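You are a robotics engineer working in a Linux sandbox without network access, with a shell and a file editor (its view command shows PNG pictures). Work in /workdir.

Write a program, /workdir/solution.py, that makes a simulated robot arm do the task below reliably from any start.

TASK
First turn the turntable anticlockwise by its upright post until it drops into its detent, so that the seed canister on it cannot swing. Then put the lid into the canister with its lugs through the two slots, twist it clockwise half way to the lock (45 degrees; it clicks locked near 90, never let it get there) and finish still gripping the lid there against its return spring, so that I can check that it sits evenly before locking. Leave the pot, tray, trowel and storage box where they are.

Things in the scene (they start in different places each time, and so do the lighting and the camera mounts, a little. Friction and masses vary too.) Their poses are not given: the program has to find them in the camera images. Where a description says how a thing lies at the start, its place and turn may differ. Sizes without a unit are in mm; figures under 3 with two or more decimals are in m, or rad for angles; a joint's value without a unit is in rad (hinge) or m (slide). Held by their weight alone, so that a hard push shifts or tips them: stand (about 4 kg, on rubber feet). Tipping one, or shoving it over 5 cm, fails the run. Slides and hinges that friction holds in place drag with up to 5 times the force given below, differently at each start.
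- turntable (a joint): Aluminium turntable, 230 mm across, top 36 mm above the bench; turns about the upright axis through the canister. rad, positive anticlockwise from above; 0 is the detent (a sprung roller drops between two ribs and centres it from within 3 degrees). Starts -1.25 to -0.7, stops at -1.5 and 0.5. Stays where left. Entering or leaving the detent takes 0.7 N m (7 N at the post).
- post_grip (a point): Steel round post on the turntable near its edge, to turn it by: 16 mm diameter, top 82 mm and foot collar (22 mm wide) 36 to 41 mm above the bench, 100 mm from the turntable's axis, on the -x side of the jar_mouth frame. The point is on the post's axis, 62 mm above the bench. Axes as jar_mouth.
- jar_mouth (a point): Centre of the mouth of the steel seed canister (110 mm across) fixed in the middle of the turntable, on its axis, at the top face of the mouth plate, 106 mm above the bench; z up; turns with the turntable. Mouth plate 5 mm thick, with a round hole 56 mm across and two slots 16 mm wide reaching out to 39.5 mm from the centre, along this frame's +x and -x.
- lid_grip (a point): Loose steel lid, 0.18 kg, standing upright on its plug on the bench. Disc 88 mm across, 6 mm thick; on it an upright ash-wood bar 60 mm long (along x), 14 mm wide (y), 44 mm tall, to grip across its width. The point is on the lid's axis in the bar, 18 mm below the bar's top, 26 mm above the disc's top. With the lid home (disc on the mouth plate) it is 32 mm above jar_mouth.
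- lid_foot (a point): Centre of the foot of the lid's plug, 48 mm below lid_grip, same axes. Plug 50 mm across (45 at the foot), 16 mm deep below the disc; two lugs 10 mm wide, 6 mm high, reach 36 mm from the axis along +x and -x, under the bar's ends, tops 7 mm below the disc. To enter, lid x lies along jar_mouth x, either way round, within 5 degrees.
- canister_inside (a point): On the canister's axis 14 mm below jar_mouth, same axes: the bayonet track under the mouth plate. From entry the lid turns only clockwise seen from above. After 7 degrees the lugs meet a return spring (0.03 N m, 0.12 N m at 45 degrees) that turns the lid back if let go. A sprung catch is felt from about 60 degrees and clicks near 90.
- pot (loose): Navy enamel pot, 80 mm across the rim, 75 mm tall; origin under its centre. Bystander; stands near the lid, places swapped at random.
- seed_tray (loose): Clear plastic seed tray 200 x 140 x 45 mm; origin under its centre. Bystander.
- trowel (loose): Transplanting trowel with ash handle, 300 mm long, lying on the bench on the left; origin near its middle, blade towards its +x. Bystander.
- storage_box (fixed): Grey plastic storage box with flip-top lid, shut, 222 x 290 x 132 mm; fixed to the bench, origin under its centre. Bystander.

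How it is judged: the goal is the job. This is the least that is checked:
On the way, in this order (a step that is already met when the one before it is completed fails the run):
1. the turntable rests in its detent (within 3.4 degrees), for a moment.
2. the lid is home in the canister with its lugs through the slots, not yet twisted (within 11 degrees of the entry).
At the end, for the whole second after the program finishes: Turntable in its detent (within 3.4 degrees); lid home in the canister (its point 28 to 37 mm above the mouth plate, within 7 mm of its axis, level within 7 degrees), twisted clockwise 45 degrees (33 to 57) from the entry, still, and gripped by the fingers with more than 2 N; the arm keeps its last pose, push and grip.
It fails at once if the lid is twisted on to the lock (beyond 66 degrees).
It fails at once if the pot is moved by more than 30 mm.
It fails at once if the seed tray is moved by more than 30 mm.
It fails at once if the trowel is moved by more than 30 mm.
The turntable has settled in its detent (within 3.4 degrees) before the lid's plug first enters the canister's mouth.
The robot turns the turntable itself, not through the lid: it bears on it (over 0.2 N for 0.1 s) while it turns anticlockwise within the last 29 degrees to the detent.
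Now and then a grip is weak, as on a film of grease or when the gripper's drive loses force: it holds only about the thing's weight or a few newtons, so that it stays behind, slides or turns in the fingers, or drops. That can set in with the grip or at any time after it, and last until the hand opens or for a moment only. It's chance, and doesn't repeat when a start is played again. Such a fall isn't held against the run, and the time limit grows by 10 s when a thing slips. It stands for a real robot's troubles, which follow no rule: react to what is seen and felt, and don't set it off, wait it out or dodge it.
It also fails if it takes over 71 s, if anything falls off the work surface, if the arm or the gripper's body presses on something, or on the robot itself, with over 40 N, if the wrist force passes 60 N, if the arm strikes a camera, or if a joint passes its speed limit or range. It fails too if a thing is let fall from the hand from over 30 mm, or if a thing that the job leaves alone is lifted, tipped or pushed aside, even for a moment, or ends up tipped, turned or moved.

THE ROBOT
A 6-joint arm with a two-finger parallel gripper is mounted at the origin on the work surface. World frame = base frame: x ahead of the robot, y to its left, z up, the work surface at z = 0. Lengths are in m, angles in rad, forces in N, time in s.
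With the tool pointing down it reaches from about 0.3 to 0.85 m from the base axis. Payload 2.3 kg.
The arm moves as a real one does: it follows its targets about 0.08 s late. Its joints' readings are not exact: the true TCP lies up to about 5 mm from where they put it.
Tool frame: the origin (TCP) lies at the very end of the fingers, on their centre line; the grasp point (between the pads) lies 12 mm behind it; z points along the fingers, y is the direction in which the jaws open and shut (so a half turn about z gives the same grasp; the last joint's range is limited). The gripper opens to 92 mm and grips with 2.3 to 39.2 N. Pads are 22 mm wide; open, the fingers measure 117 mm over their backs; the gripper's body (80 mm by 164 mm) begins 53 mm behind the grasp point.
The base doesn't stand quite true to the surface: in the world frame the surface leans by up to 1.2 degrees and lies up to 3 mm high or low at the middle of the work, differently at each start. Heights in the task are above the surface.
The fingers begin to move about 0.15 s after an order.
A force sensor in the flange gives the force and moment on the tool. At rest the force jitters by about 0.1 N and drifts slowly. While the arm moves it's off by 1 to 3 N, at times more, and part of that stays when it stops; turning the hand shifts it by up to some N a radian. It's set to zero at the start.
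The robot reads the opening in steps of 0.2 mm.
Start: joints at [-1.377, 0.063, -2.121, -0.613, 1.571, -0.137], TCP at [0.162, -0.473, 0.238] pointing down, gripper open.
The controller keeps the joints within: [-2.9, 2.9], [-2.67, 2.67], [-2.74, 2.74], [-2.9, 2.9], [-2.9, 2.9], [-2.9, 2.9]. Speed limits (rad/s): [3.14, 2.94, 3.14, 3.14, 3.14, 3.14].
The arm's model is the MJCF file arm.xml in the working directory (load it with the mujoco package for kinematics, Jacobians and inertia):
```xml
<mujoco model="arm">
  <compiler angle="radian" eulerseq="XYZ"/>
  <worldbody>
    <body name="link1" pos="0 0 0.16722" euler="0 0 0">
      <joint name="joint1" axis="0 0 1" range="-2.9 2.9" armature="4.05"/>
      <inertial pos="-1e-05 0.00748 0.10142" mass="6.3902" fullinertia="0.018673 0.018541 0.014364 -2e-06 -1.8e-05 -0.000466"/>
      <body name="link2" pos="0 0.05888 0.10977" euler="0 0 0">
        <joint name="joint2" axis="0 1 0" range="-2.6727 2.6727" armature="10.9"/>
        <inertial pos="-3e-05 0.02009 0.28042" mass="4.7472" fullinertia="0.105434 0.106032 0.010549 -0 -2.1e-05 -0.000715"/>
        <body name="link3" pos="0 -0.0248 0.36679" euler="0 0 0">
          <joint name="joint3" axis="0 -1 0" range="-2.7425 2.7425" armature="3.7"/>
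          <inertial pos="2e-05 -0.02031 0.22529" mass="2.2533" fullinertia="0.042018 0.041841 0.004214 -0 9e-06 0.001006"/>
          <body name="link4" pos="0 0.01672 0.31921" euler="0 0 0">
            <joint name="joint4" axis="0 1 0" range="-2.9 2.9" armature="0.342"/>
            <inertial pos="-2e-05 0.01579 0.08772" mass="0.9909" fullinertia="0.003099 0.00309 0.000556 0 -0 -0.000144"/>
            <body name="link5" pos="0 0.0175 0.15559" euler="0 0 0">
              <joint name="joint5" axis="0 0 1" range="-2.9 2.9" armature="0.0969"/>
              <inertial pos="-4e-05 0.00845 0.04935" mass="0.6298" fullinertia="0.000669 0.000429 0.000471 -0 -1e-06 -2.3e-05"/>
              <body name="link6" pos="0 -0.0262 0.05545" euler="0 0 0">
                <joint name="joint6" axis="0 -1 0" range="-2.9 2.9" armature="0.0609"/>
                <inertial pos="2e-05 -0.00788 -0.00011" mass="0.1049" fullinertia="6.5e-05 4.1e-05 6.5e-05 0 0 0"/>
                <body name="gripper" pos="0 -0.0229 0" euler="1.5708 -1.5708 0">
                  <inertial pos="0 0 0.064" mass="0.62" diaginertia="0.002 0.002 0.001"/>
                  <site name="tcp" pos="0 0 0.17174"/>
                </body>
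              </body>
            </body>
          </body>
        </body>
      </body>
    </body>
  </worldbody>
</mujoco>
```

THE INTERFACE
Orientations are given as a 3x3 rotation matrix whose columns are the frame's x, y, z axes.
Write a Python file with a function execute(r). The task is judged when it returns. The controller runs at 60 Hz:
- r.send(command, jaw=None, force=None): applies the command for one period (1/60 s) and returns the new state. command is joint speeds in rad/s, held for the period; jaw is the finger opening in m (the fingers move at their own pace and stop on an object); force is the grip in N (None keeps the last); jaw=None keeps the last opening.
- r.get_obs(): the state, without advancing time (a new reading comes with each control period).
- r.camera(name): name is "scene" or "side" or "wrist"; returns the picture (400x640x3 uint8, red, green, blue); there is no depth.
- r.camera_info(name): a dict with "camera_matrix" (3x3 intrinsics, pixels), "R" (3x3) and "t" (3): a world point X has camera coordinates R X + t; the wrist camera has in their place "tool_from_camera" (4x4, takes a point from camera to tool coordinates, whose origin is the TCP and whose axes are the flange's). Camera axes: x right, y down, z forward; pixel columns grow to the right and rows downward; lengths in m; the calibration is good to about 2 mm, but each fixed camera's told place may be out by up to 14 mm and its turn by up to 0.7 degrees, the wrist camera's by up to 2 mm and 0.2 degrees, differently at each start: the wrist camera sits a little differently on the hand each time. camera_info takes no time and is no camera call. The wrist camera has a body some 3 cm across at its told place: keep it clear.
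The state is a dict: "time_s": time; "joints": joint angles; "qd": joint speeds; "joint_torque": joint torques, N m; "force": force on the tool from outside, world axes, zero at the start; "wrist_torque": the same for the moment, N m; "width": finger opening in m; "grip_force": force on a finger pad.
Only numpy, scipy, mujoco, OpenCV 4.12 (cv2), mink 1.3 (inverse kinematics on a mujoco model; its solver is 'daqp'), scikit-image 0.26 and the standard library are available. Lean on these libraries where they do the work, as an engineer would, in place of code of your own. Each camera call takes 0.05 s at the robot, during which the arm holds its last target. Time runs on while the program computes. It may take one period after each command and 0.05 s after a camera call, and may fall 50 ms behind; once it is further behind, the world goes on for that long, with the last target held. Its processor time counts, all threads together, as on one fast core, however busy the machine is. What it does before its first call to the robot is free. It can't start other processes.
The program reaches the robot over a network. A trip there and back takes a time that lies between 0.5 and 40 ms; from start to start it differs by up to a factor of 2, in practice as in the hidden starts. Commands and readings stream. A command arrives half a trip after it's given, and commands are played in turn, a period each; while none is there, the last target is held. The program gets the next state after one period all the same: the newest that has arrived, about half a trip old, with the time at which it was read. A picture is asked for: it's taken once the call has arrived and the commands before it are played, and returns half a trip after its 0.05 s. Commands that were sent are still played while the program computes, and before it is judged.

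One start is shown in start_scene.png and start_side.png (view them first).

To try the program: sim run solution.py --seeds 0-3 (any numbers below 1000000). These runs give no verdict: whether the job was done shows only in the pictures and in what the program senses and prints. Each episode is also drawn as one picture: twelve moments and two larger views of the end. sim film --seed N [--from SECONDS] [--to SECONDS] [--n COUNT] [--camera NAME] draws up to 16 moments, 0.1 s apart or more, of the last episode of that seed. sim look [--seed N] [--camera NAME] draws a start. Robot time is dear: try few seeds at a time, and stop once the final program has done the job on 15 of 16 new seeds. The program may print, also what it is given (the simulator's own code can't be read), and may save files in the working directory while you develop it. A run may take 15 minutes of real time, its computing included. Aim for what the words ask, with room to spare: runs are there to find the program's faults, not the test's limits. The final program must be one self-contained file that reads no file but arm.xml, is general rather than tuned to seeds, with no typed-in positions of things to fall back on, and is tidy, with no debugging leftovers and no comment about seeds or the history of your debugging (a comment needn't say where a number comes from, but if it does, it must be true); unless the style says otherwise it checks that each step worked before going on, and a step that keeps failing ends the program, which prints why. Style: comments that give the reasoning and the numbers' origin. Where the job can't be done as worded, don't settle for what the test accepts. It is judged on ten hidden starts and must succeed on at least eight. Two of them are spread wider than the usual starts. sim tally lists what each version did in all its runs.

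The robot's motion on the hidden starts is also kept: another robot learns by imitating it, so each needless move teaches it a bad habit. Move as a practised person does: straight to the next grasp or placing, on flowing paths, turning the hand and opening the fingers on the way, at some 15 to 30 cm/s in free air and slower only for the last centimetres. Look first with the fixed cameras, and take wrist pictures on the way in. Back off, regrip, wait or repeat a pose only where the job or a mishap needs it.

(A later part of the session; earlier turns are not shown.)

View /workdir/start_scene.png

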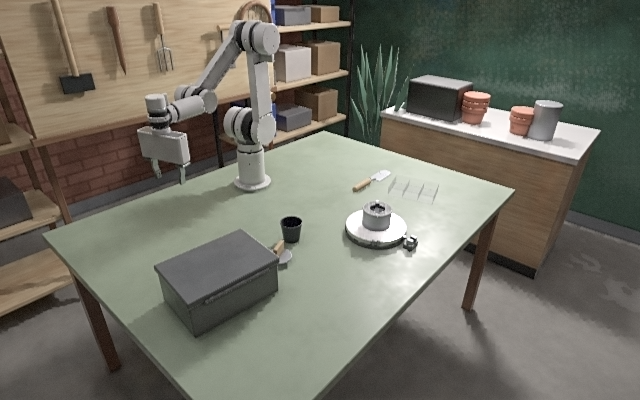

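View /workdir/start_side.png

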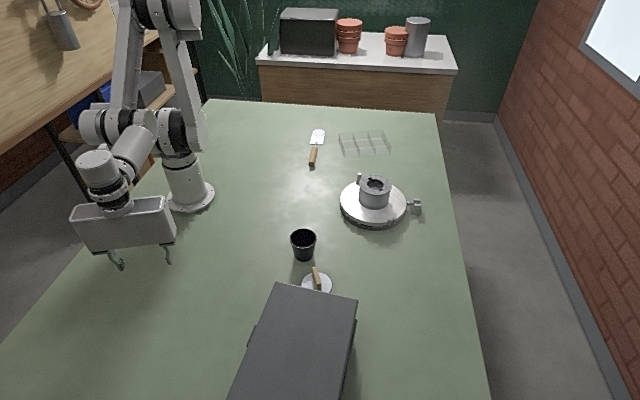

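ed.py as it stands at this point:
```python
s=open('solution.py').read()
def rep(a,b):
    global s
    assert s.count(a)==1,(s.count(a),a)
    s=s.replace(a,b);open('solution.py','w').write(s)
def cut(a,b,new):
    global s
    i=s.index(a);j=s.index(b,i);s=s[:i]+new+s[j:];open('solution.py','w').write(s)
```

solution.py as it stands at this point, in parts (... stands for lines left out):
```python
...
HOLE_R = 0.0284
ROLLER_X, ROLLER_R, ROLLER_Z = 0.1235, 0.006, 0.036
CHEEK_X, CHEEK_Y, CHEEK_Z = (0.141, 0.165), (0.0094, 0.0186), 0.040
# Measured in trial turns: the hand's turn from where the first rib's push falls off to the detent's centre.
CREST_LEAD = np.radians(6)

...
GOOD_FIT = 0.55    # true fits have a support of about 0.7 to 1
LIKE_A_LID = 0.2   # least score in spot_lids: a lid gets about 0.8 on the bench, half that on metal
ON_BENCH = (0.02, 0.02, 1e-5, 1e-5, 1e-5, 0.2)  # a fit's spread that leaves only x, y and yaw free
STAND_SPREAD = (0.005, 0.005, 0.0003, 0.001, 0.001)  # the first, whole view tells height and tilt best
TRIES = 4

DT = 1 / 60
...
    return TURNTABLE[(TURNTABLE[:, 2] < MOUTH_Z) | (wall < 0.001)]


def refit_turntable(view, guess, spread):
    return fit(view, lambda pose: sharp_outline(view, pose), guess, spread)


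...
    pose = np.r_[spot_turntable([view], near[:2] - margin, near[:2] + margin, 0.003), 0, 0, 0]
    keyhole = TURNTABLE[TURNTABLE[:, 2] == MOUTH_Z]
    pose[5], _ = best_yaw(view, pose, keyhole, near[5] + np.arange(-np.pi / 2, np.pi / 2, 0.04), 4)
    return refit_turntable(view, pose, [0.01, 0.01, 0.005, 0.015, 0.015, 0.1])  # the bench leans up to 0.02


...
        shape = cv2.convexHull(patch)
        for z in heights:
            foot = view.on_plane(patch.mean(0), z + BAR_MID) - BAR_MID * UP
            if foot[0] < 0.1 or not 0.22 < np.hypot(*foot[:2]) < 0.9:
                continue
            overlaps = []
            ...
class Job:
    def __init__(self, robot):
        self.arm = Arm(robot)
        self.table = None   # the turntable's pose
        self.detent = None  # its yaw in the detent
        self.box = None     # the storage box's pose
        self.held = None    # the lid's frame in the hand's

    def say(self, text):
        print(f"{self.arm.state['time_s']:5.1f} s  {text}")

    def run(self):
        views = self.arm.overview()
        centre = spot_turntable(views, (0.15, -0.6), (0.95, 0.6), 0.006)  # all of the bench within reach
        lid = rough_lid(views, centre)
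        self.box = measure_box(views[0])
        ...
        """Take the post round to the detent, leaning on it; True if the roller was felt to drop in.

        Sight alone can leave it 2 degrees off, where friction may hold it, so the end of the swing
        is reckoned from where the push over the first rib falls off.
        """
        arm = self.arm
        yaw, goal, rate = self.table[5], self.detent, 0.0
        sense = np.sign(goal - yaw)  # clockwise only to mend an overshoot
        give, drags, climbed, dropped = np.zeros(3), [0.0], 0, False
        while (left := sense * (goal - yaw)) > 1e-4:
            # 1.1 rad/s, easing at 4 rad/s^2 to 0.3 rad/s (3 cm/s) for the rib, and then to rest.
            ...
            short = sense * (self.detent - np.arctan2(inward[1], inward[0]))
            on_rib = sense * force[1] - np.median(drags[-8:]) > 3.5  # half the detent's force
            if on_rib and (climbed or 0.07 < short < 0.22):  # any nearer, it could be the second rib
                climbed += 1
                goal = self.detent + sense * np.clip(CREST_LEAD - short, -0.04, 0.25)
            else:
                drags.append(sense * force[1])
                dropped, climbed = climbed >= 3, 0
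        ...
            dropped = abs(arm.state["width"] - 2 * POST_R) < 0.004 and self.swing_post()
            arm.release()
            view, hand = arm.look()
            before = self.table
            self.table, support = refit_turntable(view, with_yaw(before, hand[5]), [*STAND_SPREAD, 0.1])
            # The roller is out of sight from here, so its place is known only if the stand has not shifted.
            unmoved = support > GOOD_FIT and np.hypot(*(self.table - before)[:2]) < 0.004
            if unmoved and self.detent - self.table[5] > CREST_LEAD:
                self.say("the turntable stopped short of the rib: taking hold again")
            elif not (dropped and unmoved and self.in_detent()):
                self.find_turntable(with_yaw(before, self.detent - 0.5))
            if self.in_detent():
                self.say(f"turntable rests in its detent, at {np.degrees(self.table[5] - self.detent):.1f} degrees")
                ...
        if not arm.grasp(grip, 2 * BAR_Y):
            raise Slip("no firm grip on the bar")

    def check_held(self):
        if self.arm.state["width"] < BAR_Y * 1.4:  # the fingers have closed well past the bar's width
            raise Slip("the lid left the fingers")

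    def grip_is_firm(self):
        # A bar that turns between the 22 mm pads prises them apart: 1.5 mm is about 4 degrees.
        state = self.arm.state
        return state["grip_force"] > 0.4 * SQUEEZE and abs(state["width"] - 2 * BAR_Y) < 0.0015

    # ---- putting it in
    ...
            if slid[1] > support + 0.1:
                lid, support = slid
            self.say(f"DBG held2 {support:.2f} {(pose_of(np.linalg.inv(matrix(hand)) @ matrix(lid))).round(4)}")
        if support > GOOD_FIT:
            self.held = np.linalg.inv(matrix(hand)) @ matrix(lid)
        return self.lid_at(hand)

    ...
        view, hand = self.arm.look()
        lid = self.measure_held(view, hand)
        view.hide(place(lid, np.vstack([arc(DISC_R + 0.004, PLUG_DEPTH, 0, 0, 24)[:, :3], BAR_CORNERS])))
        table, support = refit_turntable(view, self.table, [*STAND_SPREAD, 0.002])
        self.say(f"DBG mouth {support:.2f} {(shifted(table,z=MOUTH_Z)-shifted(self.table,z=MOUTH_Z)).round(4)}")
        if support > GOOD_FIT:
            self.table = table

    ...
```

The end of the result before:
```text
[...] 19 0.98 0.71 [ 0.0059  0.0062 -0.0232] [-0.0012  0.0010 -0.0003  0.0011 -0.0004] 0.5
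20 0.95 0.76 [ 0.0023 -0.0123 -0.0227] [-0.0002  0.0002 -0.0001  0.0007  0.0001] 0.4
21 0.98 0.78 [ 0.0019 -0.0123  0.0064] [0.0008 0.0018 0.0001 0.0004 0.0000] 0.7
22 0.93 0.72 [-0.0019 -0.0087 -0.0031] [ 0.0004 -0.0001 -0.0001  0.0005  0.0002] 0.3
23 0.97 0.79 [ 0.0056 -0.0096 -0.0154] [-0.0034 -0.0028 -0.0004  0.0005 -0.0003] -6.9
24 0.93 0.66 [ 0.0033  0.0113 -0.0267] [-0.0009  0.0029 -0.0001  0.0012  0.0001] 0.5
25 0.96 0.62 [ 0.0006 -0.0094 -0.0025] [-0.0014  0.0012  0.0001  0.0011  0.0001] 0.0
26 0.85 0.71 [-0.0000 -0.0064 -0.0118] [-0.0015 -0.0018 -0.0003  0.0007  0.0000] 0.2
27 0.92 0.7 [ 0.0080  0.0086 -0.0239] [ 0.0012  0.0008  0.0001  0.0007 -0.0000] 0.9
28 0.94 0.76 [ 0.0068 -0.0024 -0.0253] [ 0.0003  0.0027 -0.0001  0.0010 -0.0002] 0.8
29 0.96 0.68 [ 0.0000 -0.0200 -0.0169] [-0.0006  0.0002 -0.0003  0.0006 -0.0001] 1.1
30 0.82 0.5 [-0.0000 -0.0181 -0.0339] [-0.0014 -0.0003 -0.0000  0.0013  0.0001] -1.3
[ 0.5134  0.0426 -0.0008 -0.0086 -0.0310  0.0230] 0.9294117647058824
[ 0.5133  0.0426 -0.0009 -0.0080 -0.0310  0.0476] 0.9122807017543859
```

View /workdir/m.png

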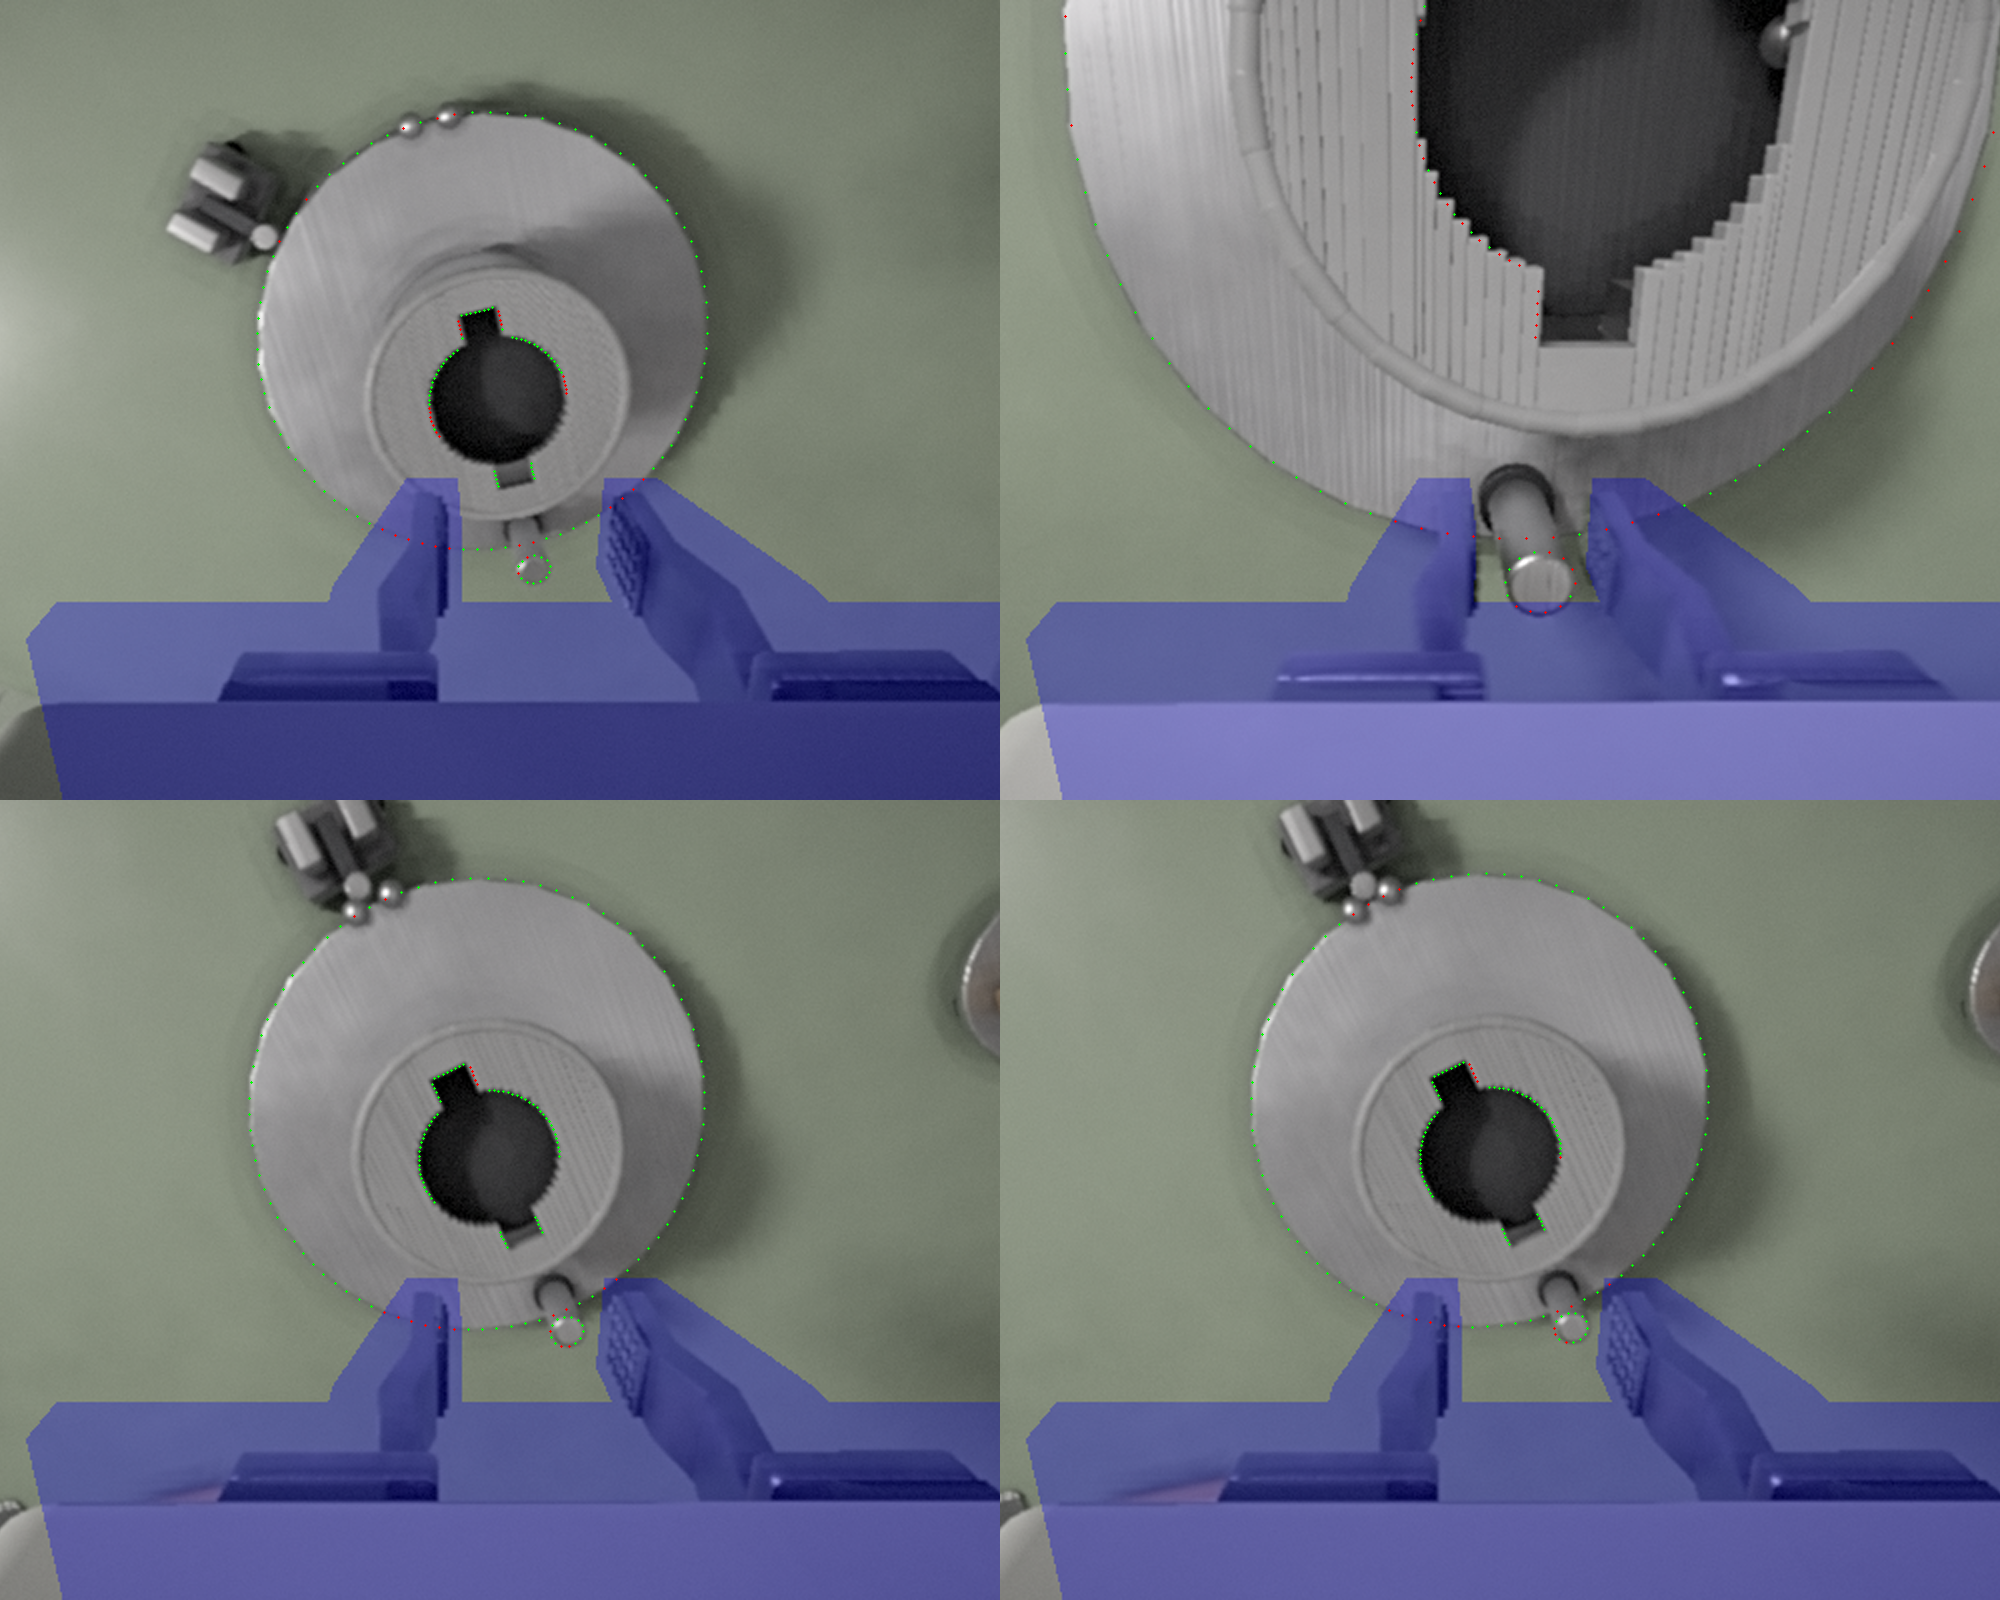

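```bash
cd /workdir; python3 - <<'E'
from ed import *
import ed
rep('''def refit_turntable(view, guess, spread):
''','''def refit_turntable(view, guess, spread=(0.01, 0.01, 0.005, 0.015, 0.015, 0.1)):  # the bench leans up to 0.02
''')
rep("refit_turntable(view, pose, [0.01, 0.01, 0.005, 0.015, 0.015, 0.1])  # the bench leans up to 0.02","refit_turntable(view, pose)")
cut("            before = self.table\n","            if unmoved and",'''            seen, support = refit_turntable(view, with_yaw(self.table, hand[5]))
            shift = shifted(seen, z=POST_Z) - shifted(self.table, z=POST_Z)
            self.table = with_yaw(self.table, seen[5])
            # The roller is out of sight from here, so its place is known only if the stand has not shifted.
            unmoved = support > GOOD_FIT and np.hypot(*shift[:2]) < 0.004
''')
rep("with_yaw(before, self.detent - 0.5)","with_yaw(self.table, self.detent - 0.5)")
rep("STAND_SPREAD = (0.005, 0.005, 0.0003, 0.001, 0.001)  # the first, whole view tells height and tilt best\n","")
rep("        table, support = refit_turntable(view, self.table, [*STAND_SPREAD, 0.002])","""        # Only x and y are left free: the earlier, unobstructed views told height, tilt and yaw better.
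        table, support = refit_turntable(view, self.table, [0.005, 0.005, 0.0003, 0.001, 0.001, 0.002])""")
cut('# Measured in trial turns','\nGRIP_Z','''# Measured in trial turns: the hand's turn to the detent's centre from where the push over the first
# rib sets in, and from where it falls off.
RIB_LEAD, CREST_LEAD = np.radians([8.4, 5.8])
''')
rep('''                climbed += 1
                goal = self.detent + sense * np.clip(CREST_LEAD - short, -0.04, 0.25)
''','''                past = max(past, CREST_LEAD - short) if climbed else RIB_LEAD - short
                goal = self.detent + sense * np.clip(past, -0.04, 0.25)
                climbed += 1
''')
rep("give, drags, climbed, dropped = np.zeros(3), [0.0], 0, False","give, drags = np.zeros(3), [0.0]\n        past, climbed, dropped = 0.0, 0, False")
rep("is reckoned from where the push over the first rib falls off.","is reckoned from the push over the first rib. Should the stand creep, the push lasts longer\n        and the swing goes further.")
cut("    def check_held","    def grip_is_firm",'''    def check_held(self):
        """The lid is gone if the fingers close well past the bar's width or feel nothing for 0.1 s."""
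        state = self.arm.state
        self.slack = self.slack + DT if state["grip_force"] < 0.3 else 0.0
        if state["width"] < 1.4 * BAR_Y or self.slack > 0.1:
            raise Slip("the lid left the fingers")

''')
cut("        self.table = None ","\n    def say",'''        self.table = None   # the turntable's pose
        self.detent = None  # its yaw in the detent
        self.box = None     # the storage box's pose
        self.held = None    # the lid's frame in the hand's
        self.slack = 0.0    # how long the pads have felt no force
''')
rep('''            if foot[0] < 0.1 or not 0.22 < np.hypot(*foot[:2]) < 0.9:''','''            if not in_reach(foot):''')
rep('''def spun(''','''def in_reach(point):
    return np.all(WORK_LOW < point[:2]) and np.all(point[:2] < WORK_HIGH) and 0.25 < np.hypot(*point[:2]) < 0.9


def spun(''')
rep("(0.15, -0.6), (0.95, 0.6), 0.006)  # all of the bench within reach","WORK_LOW, WORK_HIGH, 0.006)")
rep("TRIES = 4\n","WORK_LOW, WORK_HIGH = np.array([0.15, -0.6]), np.array([0.95, 0.6])  # the bench ahead of the arm: all is searched\nTRIES = 4\n")
rep('''        if support > GOOD_FIT:
            self.held =''','''        if support < 0.25:  # no more than stray edges give
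            raise Slip("the lid is not to be seen in the fingers")
        if support > GOOD_FIT:
            self.held =''')
open('solution.py','w').write(''.join(l for l in ed.s.splitlines(True) if 'DBG' not in l))
E
cat solution.py; awk 'length>120' solution.py
```

```text
"""Turn the turntable into its detent, then insert the bayonet lid and hold it half twisted.

The fixed cameras say roughly where things are (they can be 3 cm out). Wrist pictures taken on
the way in give exact poses, by fitting each thing's known outline to the picture's edges.
Contact is made by feel. Units are m, rad, N and s.

A pose is (x, y, z, tilt about x, tilt about y, yaw) with its own z up. The hand's pose is the
tool frame flipped about x, so a hand pointing down on an upright thing shares its three angles.
"""
import cv2
import mink
import mujoco
import numpy as np
from scipy.interpolate import BSpline, CubicHermiteSpline
from scipy.ndimage import minimum_filter1d
from scipy.spatial.transform import Rotation

cv2.setNumThreads(1)  # all threads' time counts, so more of them gain nothing

# Sizes from the task. The turntable's frame is on its axis at bench height, axes as jar_mouth.
TABLE_R, TABLE_Z = 0.115, 0.036
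CAN_R, MOUTH_Z = 0.055, 0.106
SLOT_HALF, SLOT_END = 0.008, 0.0395
POST_ARM, POST_R, POST_Z = 0.100, 0.008, 0.082
# The lid's frame is lid_foot.
DISC_R, PLUG_DEPTH, DISC_Z = 0.044, 0.016, 0.022
BAR_X, BAR_Y, BAR_Z = 0.030, 0.007, 0.066
BAR_MID = (DISC_Z + BAR_Z) / 2
# The storage box's frame is under its centre. Its half sizes include 8 mm each of hinge and latch along x.
BOX_X, BOX_Y, BOX_Z = 0.111, 0.145, 0.132
POT_Z = 0.075
TWIST = np.radians(45)
# Measured in wrist pictures: the hole's stepped edge lies on average a little outside its nominal
# 28 mm; the detent's roller and the tops of its two guide cheeks, with x towards the roller.
HOLE_R = 0.0284
ROLLER_X, ROLLER_R, ROLLER_Z = 0.1235, 0.006, 0.036
CHEEK_X, CHEEK_Y, CHEEK_Z = (0.141, 0.165), (0.0094, 0.0186), 0.040
# Measured in trial turns: the hand's turn to the detent's centre from where the push over the first
# rib sets in, and from where it falls off.
RIB_LEAD, CREST_LEAD = np.radians([8.4, 5.8])

GRIP_Z = 0.032   # fingertips above the lid's foot: 10 mm over the disc, for a deep hold on the bar
CLEAR_Z = 0.145  # fingertips at this height pass over the tallest thing, the 132 mm box
JAW_OPEN = 0.042  # 13 mm spare on each side of the post, yet narrow enough to work beside the pot
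SQUEEZE = 32.0   # five times the 6 N with which the spring's 0.12 N m prises the 22 mm pads apart
LEAN = 12.0      # down on the post: in trials the detent's 7 N plus drag could shift the unloaded stand
PRESS = 4.0     # keeps the disc on the plate: the lid's 1.8 N weight and a margin for the sensor's drift
GIVE = 0.0005   # m/s per N in contact; low, because the arm answers about 0.1 s late
CRUISE, ACCELERATION = 0.28, 0.6
PICTURE_AGE = 0.064  # before the next reading; found by comparing pictures taken in motion and at rest
LOOK_SPEED = 0.05  # a picture's time is known to about 0.01 s, which is 0.5 mm at this speed
GOOD_FIT = 0.55    # true fits have a support of about 0.7 to 1
LIKE_A_LID = 0.2   # least score in spot_lids: a lid gets about 0.8 on the bench, half that on metal
ON_BENCH = (0.02, 0.02, 1e-5, 1e-5, 1e-5, 0.2)  # a fit's spread that leaves only x, y and yaw free
WORK_LOW, WORK_HIGH = np.array([0.15, -0.6]), np.array([0.95, 0.6])  # the bench ahead of the arm: all is searched
TRIES = 4

DT = 1 / 60
UP = np.array([0.0, 0.0, 1.0])
FLIP = np.diag([1.0, -1.0, -1.0, 1.0])
LIGHT, GREEN, WOOD = range(3)  # the channels in which edges are sought


class Failure(Exception):
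    """A step that cannot be completed; the message says why."""


class Slip(Exception):
    """The grip on the lid has failed and must be taken again."""


# ---------------------------------------------------------------- geometry

def matrix(pose):
    c, s = np.cos(pose[5]), np.sin(pose[5])
    T = np.eye(4)
    T[:3, :3] = cv2.Rodrigues(np.array([pose[3], pose[4], 0.0]))[0] @ [[c, -s, 0], [s, c, 0], [0, 0, 1]]
    T[:3, 3] = pose[:3]
    return T


def pose_of(T, near_yaw=0.0):
    """Inverse of matrix(), with the yaw unwrapped to lie near near_yaw."""
    axis = np.array([-T[1, 2], T[0, 2], 0.0])
    sine = np.linalg.norm(axis)
    tilt = axis * np.arctan2(sine, T[2, 2]) / max(sine, 1e-12)
    flat = Rotation.from_rotvec(-tilt).as_matrix() @ T[:3, :3]
    return np.r_[T[:3, 3], tilt[:2], nearest(np.arctan2(flat[1, 0], flat[0, 0]), near_yaw)]


def nearest(angle, to, period=2 * np.pi):
    return angle - period * np.round((angle - to) / period)


def place(pose, points):
    T = matrix(pose)
    return np.asarray(points) @ T[:3, :3].T + T[:3, 3]


def shifted(pose, x=0.0, y=0.0, z=0.0):
    """The pose moved along its own axes."""
    return np.r_[place(pose, [x, y, z]), pose[3:]]


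def with_yaw(pose, yaw):
    return np.r_[pose[:5], yaw]


def at_height(pose, z):
    return np.r_[pose[:2], z, pose[3:]]


def in_reach(point):
    return np.all(WORK_LOW < point[:2]) and np.all(point[:2] < WORK_HIGH) and 0.25 < np.hypot(*point[:2]) < 0.9


def spun(points, angles):
    """The points turned about z by each of the angles: (angles, points, 3)."""
    return points @ Rotation.from_rotvec(np.outer(angles, UP)).as_matrix().transpose(0, 2, 1)


def lattice(xs, ys, zs):
    return np.stack(np.meshgrid(xs, ys, zs), -1).reshape(-1, 3)


# An outline is an array of rows (point, tangent, channel, sign). It runs anticlockwise as the
# camera sees it; sign is +1 where the channel rises outwards, -1 where it falls, 0 if unknown.

def arc(radius, z, channel, sign, count, x=0.0, span=(0, 2 * np.pi)):
    a = span[0] + (np.arange(count) + 0.5) / count * (span[1] - span[0])
    c, s, one = np.cos(a), np.sin(a), np.ones(count)
    return np.c_[x + radius * c, radius * s, z * one, -s, c, 0 * one, channel * one, sign * one]


def polyline(corners, channel, sign, spacing=0.0025):
    rows = []
    for a, b in zip(np.array(corners[:-1]), np.array(corners[1:])):
        length = np.linalg.norm(b - a)
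        along = np.linspace(0, 1, int(length / spacing) + 2)[1:-1, None]
        rows.append(np.c_[a + along * (b - a), np.tile([*(b - a) / length, channel, sign], (len(along), 1))])
    return np.vstack(rows)


def rectangle(xs, ys, z):
    return [(xs[i], ys[j], z) for i, j in ((0, 0), (1, 0), (1, 1), (0, 1), (0, 0))]


def turntable_outline():
    """The dark keyhole in the mouth plate, the grey rim on the green bench, and the post's top."""
    gap = 1.3 * np.arcsin(SLOT_HALF / HOLE_R)  # keeps clear of the slots' corners
    parts = [arc(TABLE_R, TABLE_Z, GREEN, 1, 90), arc(POST_R, POST_Z, LIGHT, 0, 14, x=-POST_ARM)]
    for side, start in ((1, 0.0), (-1, np.pi)):
        slot = rectangle(side * np.array([HOLE_R, SLOT_END]), side * np.array([-SLOT_HALF, SLOT_HALF]), MOUTH_Z)
        parts.append(polyline(slot[:4], LIGHT, 1, spacing=0.002))
        parts.append(arc(HOLE_R, MOUTH_Z, LIGHT, 1, 36, span=(start + gap, start + np.pi - gap)))
    return np.vstack(parts)


TURNTABLE = turntable_outline()
DETENT = np.vstack([arc(ROLLER_R, ROLLER_Z, LIGHT, -1, 40, x=ROLLER_X),
                    polyline(rectangle(CHEEK_X, CHEEK_Y, CHEEK_Z), LIGHT, -1),
                    polyline(rectangle(CHEEK_X, (-CHEEK_Y[1], -CHEEK_Y[0]), CHEEK_Z), LIGHT, -1)])
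BOX_TOP = polyline(rectangle((0.008 - BOX_X, BOX_X - 0.008), (-BOX_Y, BOX_Y), BOX_Z), GREEN, 1, spacing=0.008)
# The underside of the gripper's body, in the hand's frame.
HAND_BODY = lattice(np.linspace(-0.04, 0.04, 17), np.linspace(-0.082, 0.082, 34), [0.065])
BAR_CORNERS = lattice((-BAR_X, BAR_X), (-BAR_Y, BAR_Y), (DISC_Z, BAR_Z))


# ---------------------------------------------------------------- vision

class View:
    """A picture with its camera's pose, split into brightness, greenness and wood colour."""

    def __init__(self, rgb, K, camera_from_world):
        self.K, self.R, self.t = np.asarray(K), camera_from_world[:3, :3], camera_from_world[:3, 3]
        self.eye = -self.R.T @ self.t
        red, green, blue = cv2.split(cv2.GaussianBlur(rgb.astype(np.float32), (0, 0), 0.7))
        total = red + green + blue + 30  # the offset tames the noise in dark places
        # Colour ratios ignore shading. Each channel is scaled so that a clear edge is a step of about 1.
        # The wood channel's weights make it about zero on the green bench as well as on grey metal.
        self.channels = cv2.merge([np.sqrt(total) / 7, (2 * green - red - blue) / total * 10,
                                   (2 * red - green - blue) / total * 5])
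        self.hidden = np.zeros(rgb.shape[:2], np.uint8)

    def project(self, points):
        pixels = (points @ self.R.T + self.t) @ self.K.T
        return pixels[..., :2] / np.maximum(pixels[..., 2:], 1e-3)

    def on_plane(self, pixel, z):
        ray = self.R.T @ np.linalg.solve(self.K, [*pixel, 1.0])
        return self.eye + ray * (z - self.eye[2]) / ray[2]

    def sample(self, pixels):
        return cv2.remap(self.channels, pixels.astype(np.float32), None, cv2.INTER_LINEAR,
                         borderMode=cv2.BORDER_REPLICATE)

    def shows(self, pixels):
        return cv2.remap(self.hidden, pixels.astype(np.float32), None, cv2.INTER_NEAREST, borderValue=1) == 0

    def hull(self, points):
        return cv2.convexHull(self.project(points).astype(np.float32))

    def hide(self, points):
        cv2.fillConvexPoly(self.hidden, self.hull(points).round().astype(np.int32), 1)

    def normals(self, points, ahead):
        """Pixels of outline points and their outward normals, given points just ahead on the outline."""
        pixels = self.project(points)
        along = self.project(ahead) - pixels
        along /= np.linalg.norm(along, axis=-1, keepdims=True) + 1e-12
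        return pixels, along[..., ::-1] * [-1, 1]


def find_edges(view, pose, outline, reach):
    """For each outline point, the best edge within reach pixels along its normal.

    Returns the pixels, normals, offsets of the edges, which points are in view, which have an edge.
    """
    points = outline[:, :3]
    pixels, normals = view.normals(place(pose, points), place(pose, points + 1e-4 * outline[:, 3:6]))
    steps = np.arange(-reach - 2, reach + 3)
    rows = np.arange(len(outline))
    profile = view.sample(pixels[:, None] + steps[:, None] * normals[:, None])[rows, :, outline[:, 6].astype(int)]
    slope = (profile[:, 2:] - profile[:, :-2]) / 2
    slope = np.where(outline[:, 7:] == 0, np.abs(slope), slope * outline[:, 7:])
    best = 1 + np.argmax(slope[:, 1:-1] * (1 - 0.5 * (steps[2:-2] / reach) ** 2), axis=1)  # nearer is likelier
    before, peak, after = (slope[rows, best + i] for i in (-1, 0, 1))
    fraction = np.clip((after - before) / np.maximum(2 * (2 * peak - before - after), 1e-6), -1, 1)
    shown = view.shows(pixels[None])[0]
    return pixels, normals, steps[best + 1] + fraction, shown, shown & (peak > 0.04)


def fit(view, outline_at, guess, spread, reaches=(10, 6, 3, 2)):
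    """Fit a pose to the edges by robust Gauss-Newton steps, with a narrowing search.

    spread is how far each pose entry is expected to lie from the guess. Returns the pose and its
    support: the share of the outline in view that has an edge within 1.5 pixels.
    """
    pose = np.array(guess, float)
    prior = np.diag(1 / np.square(spread))
    for reach in reaches:
        outline = outline_at(pose)
        pixels, normals, offsets, _, found = find_edges(view, pose, outline, reach)
        J = np.stack([((view.project(place(pose + nudge, outline[:, :3])) - pixels) * normals).sum(1) / 1e-5
                      for nudge in 1e-5 * np.eye(6)], 1)
        step = np.zeros(6)
        for scale in (reach, reach / 2, reach / 4, reach / 4):
            weighted = J.T * found / (1 + ((offsets - J @ step) / scale) ** 2)
            step = np.linalg.solve(weighted @ J + prior, weighted @ offsets + prior @ (guess - pose))
        pose += step
    _, _, offsets, shown, found = find_edges(view, pose, outline_at(pose), 3)
    return pose, np.sum(found & (np.abs(offsets) < 1.5)) / max(shown.sum(), 30)


def circle_votes(view, grid, z, radii):
    """Hough votes over a grid of bench positions for level circles at height z, whatever their shade."""
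    cell = grid[0, 1, 0] - grid[0, 0, 0]
    plan = view.sample(view.project(grid + z * UP))[..., :WOOD]
    gx, gy = cv2.Sobel(plan, -1, 1, 0, scale=1 / 8), cv2.Sobel(plan, -1, 0, 1, scale=1 / 8)
    xx, yy, xy = (np.einsum("ijk,ijk->ij", a, b) for a, b in ((gx, gx), (gy, gy), (gx, gy)))
    energy = xx + yy + 0.06 ** 2  # edges well above the noise count alike
    votes = 0
    for radius in radii:
        half = int(radius / cell) + 3
        y, x = np.mgrid[-half:half + 1, -half:half + 1]
        ring = np.exp(-0.5 * (np.hypot(x, y) - radius / cell) ** 2)
        ring *= np.sqrt(radius / TABLE_R) / ring.sum()  # a larger circle is less likely by chance
        twice = 2 * np.arctan2(y, x)
        votes += cv2.filter2D((xx - yy) / energy, -1, ring * np.cos(twice), borderType=cv2.BORDER_CONSTANT)
        votes += cv2.filter2D(2 * xy / energy, -1, ring * np.sin(twice), borderType=cv2.BORDER_CONSTANT)
    return votes


def spot_turntable(views, low, high, cell):
    """Rough centre of the turntable between two corners: the mean of the views' peaks where they agree."""
    x, y = np.meshgrid(np.arange(low[0], high[0], cell), np.arange(low[1], high[1], cell))
    grid = np.dstack([x, y, 0 * x])
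    votes = [circle_votes(v, grid, TABLE_Z, [TABLE_R]) + circle_votes(v, grid, MOUTH_Z, [CAN_R, HOLE_R])
             for v in views]
    slack = int(0.025 / cell)  # about a fixed camera's error on the bench
    agreed = sum(cv2.dilate(v, np.ones((2 * slack + 1,) * 2)) for v in votes)
    points = grid.reshape(-1, 3)
    near = np.abs(grid - points[np.argmax(agreed)]).max(2) < (slack + 0.5) * cell
    return np.mean([points[np.argmax(v * near)] for v in votes], 0)


def best_yaw(view, pose, outline, yaws, blur):
    """The yaw at which an outline has most contrast, taken blur pixels to either side; and that contrast."""
    level = with_yaw(pose, 0.0)
    pixels, normals = view.normals(place(level, spun(outline[:, :3], yaws)),
                                   place(level, spun(outline[:, :3] + 1e-4 * outline[:, 3:6], yaws)))
    rise = (view.sample(pixels + blur * normals) - view.sample(pixels - blur * normals))[..., LIGHT]
    score = (np.clip(rise * outline[:, 7], -0.5, 0.5) * view.shows(pixels)).mean(1)
    return yaws[np.argmax(score)], score.max()


def sharp_outline(view, pose):
    """The turntable's outline, less where the 5 mm plate shows over 1 mm of wall, which doubles the edge."""
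    sight = np.linalg.solve(matrix(pose), np.r_[view.eye, 1])[:3] - TURNTABLE[:, :3]
    wall = 0.005 * (sight[:, 1] * TURNTABLE[:, 3] - sight[:, 0] * TURNTABLE[:, 4]) / sight[:, 2]
    return TURNTABLE[(TURNTABLE[:, 2] < MOUTH_Z) | (wall < 0.001)]


def refit_turntable(view, guess, spread=(0.01, 0.01, 0.005, 0.015, 0.015, 0.1)):  # the bench leans up to 0.02
    return fit(view, lambda pose: sharp_outline(view, pose), guess, spread)


def measure_turntable(view, near):
    """The turntable's pose and its support from a wrist picture, given its centre to within 5 cm.
< truncated lines 310-682 >
...th_yaw(self.table, seen[5])
            # The roller is out of sight from here, so its place is known only if the stand has not shifted.
            unmoved = support > GOOD_FIT and np.hypot(*shift[:2]) < 0.004
            if unmoved and self.detent - self.table[5] > CREST_LEAD:
                self.say("the turntable stopped short of the rib: taking hold again")
            elif not (dropped and unmoved and self.in_detent()):
                self.find_turntable(with_yaw(self.table, self.detent - 0.5))
            if self.in_detent():
                self.say(f"turntable rests in its detent, at {np.degrees(self.table[5] - self.detent):.1f} degrees")
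                return
        raise Failure("the turntable does not stay in its detent")

    def in_detent(self):
        return abs(self.table[5] - self.detent) < np.radians(2.2)  # the ribs allow about 3 degrees

    # ---- finding and gripping the lid

    def bench_z(self, pose):
        normal = matrix(self.table)[:3, 2]
        return self.table[2] - normal[:2] @ (pose[:2] - self.table[:2]) / normal[2]

    def home(self):
        """The lid's pose with its lugs through the slots and its disc on the mouth plate."""
        return shifted(self.table, z=MOUTH_Z - PLUG_DEPTH)

    def is_home(self, lid):
        # Resting with its lugs on the plate it would be 13 mm higher.
        error = lid - self.home()
        return np.hypot(*error[:2]) < 0.006 and abs(error[2]) < 0.006 and np.hypot(*error[3:5]) < 0.1

    def lid_at(self, hand):
        return pose_of(matrix(hand) @ self.held, hand[5])

    def hand_for(self, lid):
        return pose_of(matrix(lid) @ np.linalg.inv(self.held), lid[5])

    def go_over(self, lid):
        """Rise clear of everything and come in over the lid, just short of it so the fingers don't hide it."""
        arm = self.arm
        # Of the two ways to grip the bar, the one that needs less turning to reach the slots.
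        level = np.r_[lid[:3], 0, 0, nearest(lid[5], self.detent, np.pi)]
        goal = shifted(level, x=-0.02, z=CLEAR_Z)
        rise = []
        if arm.pose[2] < goal[2] - 0.02:
            rise = [at_height(arm.pose, arm.pose[2] + 0.01), at_height(arm.pose, goal[2] + 0.01)]
        arm.move(*rise, at_height(0.8 * goal + 0.2 * arm.pose, goal[2] + 0.1 * np.hypot(*(goal - arm.pose)[:2])),
                 goal, last=LOOK_SPEED)

    def approach_lid(self, rough):
        """Go to where the fixed cameras saw the lid, and measure its pose."""
        if rough is not None:
            self.go_over(rough)
            view, _ = self.arm.look()
            for score, pose in spot_lids(view, [self.bench_z(rough)])[:1]:
                lid, support = refit_lid(view, np.r_[pose[:3], self.table[3:5], pose[5]],
                                         [0.02, 0.02, 0.005, 0.01, 0.01, 0.3])
                if score > LIKE_A_LID and support > GOOD_FIT:
                    return lid
        return self.search_lid()

    def spot_stray_lid(self, view):
        """Rough poses of the lid in a wrist picture, for each thing that it might have fallen on."""
        heights = self.bench_z(self.arm.pose) + np.array([0.0, TABLE_Z, POT_Z - PLUG_DEPTH, MOUTH_Z - 0.006])
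        return [pose for score, pose in spot_lids(view, heights)[:3] if score > LIKE_A_LID]

    def see_stray_lid(self):
        """The pose of a lid under the hand, or None if none is seen or it leans too far to be gripped."""
        view, _ = self.arm.look()
        guesses = self.spot_stray_lid(view)
        lid, support = refit_askew(view, guesses) if guesses else (None, 0)
        return lid if support > GOOD_FIT and np.hypot(*lid[3:5]) < 0.7 else None

    def search_lid(self):
        """Find a lid that is not where it was expected: from high above, else with the fixed cameras."""
        arm = self.arm
        for turn in (0.0, -np.pi / 2):  # the picture is much wider than it is tall
            self.rise_to(0.35, self.detent + turn)
            guesses = self.spot_stray_lid(arm.look()[0])
            rough = guesses[0] if guesses else rough_lid(arm.overview(), self.table)
            if rough is not None:
                self.go_over(rough)
                if (lid := self.see_stray_lid()) is not None:
                    return lid
        raise Failure("cannot find the lid standing where it can be gripped")

    def rise_to(self, height, yaw):
        """Draw the fingers back along their axis, then level the hand at the given height."""
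        pose = self.arm.pose
        self.arm.move(shifted(pose, z=0.025), shifted(pose, z=0.045), np.r_[pose[:2], height, 0, 0, yaw])

    def see_home(self, view, yaw):
        """The lid's pose if the picture shows it home in the canister at about this yaw, else None."""
        # A narrow search, because the mouth plate mirrors the disc just outside its rim.
        lid, support = refit_lid(view, with_yaw(self.home(), yaw), [0.002, 0.002, 0.001, 0.003, 0.003, 0.02],
                                 (6, 4, 3, 2))
        return lid if support > GOOD_FIT and self.is_home(lid) else None

    def recover_lid(self):
        """Let go after a slip and find where the lid has come to rest."""
        arm = self.arm
        arm.release()
        expected = self.lid_at(arm.pose)
        if np.linalg.norm((expected - self.home())[:3]) < 0.04:
            lid = self.see_home(arm.look()[0], self.table[5])
            if lid is not None:
                return lid
        self.rise_to(max(arm.pose[2] + 0.06, CLEAR_Z), arm.pose[5])  # meanwhile it comes to rest
        lid = self.see_stray_lid()
        return self.search_lid() if lid is None else lid

    def align_box(self, views, lid):
        """Take the fixed camera's error out of the box's pose: it misplaces box and lid alike."""
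        view = views[0]
        if self.box is None:
            view = views[1]
            self.box = measure_box(view)
        if self.box is None:
            raise Failure("cannot find the storage box, so cannot keep clear of it")
        seen = [pose for _, pose in spot_lids(view) if np.hypot(*(pose - lid)[:2]) < 0.05]
        if seen:
            self.box[:3] += (lid - refit_lid(view, seen[0], ON_BENCH, (4, 2))[0])[:3]

    def plan_grip(self, lid):
        """The smallest offset of the hand, along and across the bar, that keeps its body 10 mm off the box.

        At the bar the body hangs lower than the box's top. The pads stay on the bar up to 15 mm
        along it; across it, the nearer finger draws the lid to the middle as the jaws close.
        """
        offsets = lattice(np.linspace(-0.015, 0.015, 7), np.linspace(-0.03, 0.03, 13), [GRIP_Z])
        offsets = offsets[np.argsort(np.hypot(1.5 * offsets[:, 0], offsets[:, 1]))]
        clearances = []
        for offset in offsets:
            clearances.append(box_clearance(self.box, shifted(lid, *offset)))
            if clearances[-1] > 0.01:
                break
        if max(clearances) < 0:
            raise Failure("the lid stands too close to the storage box for the gripper")
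        return offsets[np.argmax(clearances)]

    def grip_lid(self, lid):
        arm = self.arm
        lid = with_yaw(lid, nearest(lid[5], 0.7 * arm.pose[5] + 0.3 * self.detent, np.pi))
        along, across, up = self.plan_grip(lid)
        grip = shifted(lid, along, across, up)
        self.held = matrix([-along, 0, -up, 0, 0, 0])
        arm.jaw = max(JAW_OPEN, 2 * (BAR_Y + abs(across) + 0.008))
        if not arm.grasp(grip, 2 * BAR_Y):
            raise Slip("no firm grip on the bar")

    def check_held(self):
        """The lid is gone if the fingers close well past the bar's width or feel nothing for 0.1 s."""
        state = self.arm.state
        self.slack = self.slack + DT if state["grip_force"] < 0.3 else 0.0
        if state["width"] < 1.4 * BAR_Y or self.slack > 0.1:
            raise Slip("the lid left the fingers")

    def grip_is_firm(self):
        # A bar that turns between the 22 mm pads prises them apart: 1.5 mm is about 4 degrees.
        state = self.arm.state
        return state["grip_force"] > 0.4 * SQUEEZE and abs(state["width"] - 2 * BAR_Y) < 0.0015

    # ---- putting it in

    def carry_lid(self):
        """Lift the lid over the pot and bring it to 75 mm short of the mouth, which it doesn't hide there."""
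        arm = self.arm
        over = self.hand_for(shifted(self.home(), z=PLUG_DEPTH + 0.03))
        back = (arm.pose - over)[:2]
        distance = np.linalg.norm(back)
        side = matrix(over)[:2, 1]
        aside = back / distance if abs(back @ side) > max(0.7 * distance, 0.03) else -side
        goal = np.r_[over[:2] + 0.075 * aside, over[2:]]
        top = at_height(arm.pose, goal[2] + 0.01)
        path = curve(arm.pose, 0.7 * arm.pose + 0.3 * top, top, np.r_[(0.3 * top + 0.7 * goal)[:3], goal[3:]], goal)
        rest = arm.free_force[2]
        for _ in arm.along(path, last=LOOK_SPEED):
            self.check_held()
            if rest - arm.state["force"][2] > 15:  # far beyond its weight and the sensor's error
                arm.recoil()
                raise Slip("the lid is caught")

    def measure_held(self, view, hand):
        """Measure how the lid sits in the fingers, and return its pose."""
        self.check_held()
        lid, support = refit_lid(view, self.lid_at(hand), [0.003, 0.003, 0.003, 0.002, 0.002, 0.01])
        if support < 0.65:  # it has slid down the pads or swung between them
            slid = refit_askew(view, [shifted(self.lid_at(hand), z=-drop) for drop in (0.0, 0.013, 0.026)])
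            if slid[1] > support + 0.1:
                lid, support = slid
        if support < 0.25:  # no more than stray edges give
            raise Slip("the lid is not to be seen in the fingers")
        if support > GOOD_FIT:
            self.held = np.linalg.inv(matrix(hand)) @ matrix(lid)
        return self.lid_at(hand)

    def sight_mouth(self):
        """Measure lid and mouth in one picture, so that the errors of camera and joints cancel."""
        view, hand = self.arm.look()
        lid = self.measure_held(view, hand)
        view.hide(place(lid, np.vstack([arc(DISC_R + 0.004, PLUG_DEPTH, 0, 0, 24)[:, :3], BAR_CORNERS])))
        # Only x and y are left free: the earlier, unobstructed views told height, tilt and yaw better.
        table, support = refit_turntable(view, self.table, [0.005, 0.005, 0.0003, 0.001, 0.001, 0.002])
        if support > GOOD_FIT:
            self.table = table

    def comply(self, top_speed):
        """This period's shift of the hand: down until it presses with PRESS, and away from side loads."""
        force = self.arm.state["force"] - self.arm.free_force
        side = beyond(force[:2], 2.5)  # less than 2.5 N may be the sensor's drift
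        sink = np.clip(GIVE * (PRESS - force[2]), -0.02, top_speed)
        return np.r_[np.clip(GIVE * side, -0.01, 0.01), -sink, 0, 0, 0] * DT

    def lower_lid(self):
        """Bring the lid over the mouth and down until it bears; returns how far short of its seat it stops."""
        arm = self.arm
        seat = self.hand_for(self.home())
        entry = shifted(seat, z=PLUG_DEPTH + 0.004)
        level = max(arm.pose[2], entry[2] + 0.012)
        forces = [arm.state["force"]]
        for _ in arm.along(curve(arm.pose, at_height(entry, level), shifted(entry, z=0.006), entry),
                           last=0.03, slow=(0.008, 0.04)):
            self.check_held()
            arm.free_force = np.median(forces[-12:], 0)
            forces.append(arm.state["force"])
            if np.linalg.norm(forces[-1] - arm.free_force) > 6:  # a lid that has slid touches early
                break
        else:
            while arm.state["force"][2] - arm.free_force[2] < PRESS and arm.pose[2] > seat[2] - 0.006:
                self.check_held()
                speed = np.clip(4 * (arm.pose[2] - seat[2]), 0.008, 0.03)  # a soft landing
                arm.step(arm.pose + at_height(self.comply(0), -speed * DT))
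        return arm.measured()[2] - seat[2]

    def insert_lid(self):
        arm = self.arm
        for _ in range(2):
            self.carry_lid()
            self.sight_mouth()
            gap = self.lower_lid()
            self.say(f"lid bears {1000 * gap:.1f} mm above its expected seat")
            if gap < 0.005:
                return
            arm.recoil()
            view, hand = arm.look()
            lid = self.see_home(view, self.table[5])
            if lid is not None:  # it is in after all, having slid down in the fingers
                self.held = np.linalg.inv(matrix(hand)) @ matrix(lid)
                raise Slip("the lid slid in the fingers")
        raise Slip("the lugs do not go through the slots")  # the lid rests on the canister: safe to let go

    def turn_lid(self, twist):
        """Turn the lid about the canister's axis to the given twist, pressing lightly; yields each period."""
        arm = self.arm
        lid = self.lid_at(arm.pose)
        # Across the jaws the fingers centre the lid better than the camera can tell.
        pivot = shifted(lid, y=-self.held[1, 3])
        hand = np.linalg.inv(matrix(pivot)) @ matrix(arm.pose)
        path = [pose_of(matrix(with_yaw(pivot, yaw)) @ hand, yaw)
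                for yaw in np.linspace(lid[5], nearest(self.table[5] - twist, lid[5], np.pi), 60)]
        poses = list(timed(np.array(path), 0.09, 0, 0, (0, 0)))  # 0.75 rad/s
        shift = np.zeros(6)
        for pose in poses + poses[-1:] * 15:  # a quarter second more for the arm and the press to settle
            shift += self.comply(0.003)
            arm.step(pose + shift)
            yield

    def twist_lid(self):
        arm = self.arm
        rest = arm.state["wrist_torque"][2]
        for _ in self.turn_lid(TWIST):
            # The spring takes 0.12 N m; a jam must be stopped short of the 0.7 that leaves the detent.
            if not self.grip_is_firm() or abs(arm.state["wrist_torque"][2] - rest) > 0.55:
                break
        else:
            view, hand = arm.look()
            lid = self.see_home(view, self.lid_at(hand)[5])
            if lid is None:
                lid = self.measure_held(view, hand)
            twist = nearest(self.table[5] - lid[5], TWIST, np.pi)
            self.say(f"lid twisted {np.degrees(twist):.1f} degrees, {1000 * (lid - self.home())[2]:.1f} mm above "
                     f"its seat, gripped with {arm.state['grip_force']:.0f} N")
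            arm.hold(2 * DT)  # a fresh reading of the grip
            if self.is_home(lid) and abs(twist - TWIST) < np.radians(6) and self.grip_is_firm():
                return
        for _ in self.turn_lid(0.0):  # ease the spring before letting go
            pass
        raise Slip("the lid did not follow the twist")


def execute(r):
    job = Job(r)
    try:
        job.run()
        job.say("done: holding the lid half way to the lock")
    except Failure as failure:
        job.arm.brake()
        job.say(f"stopped: {failure}")
```

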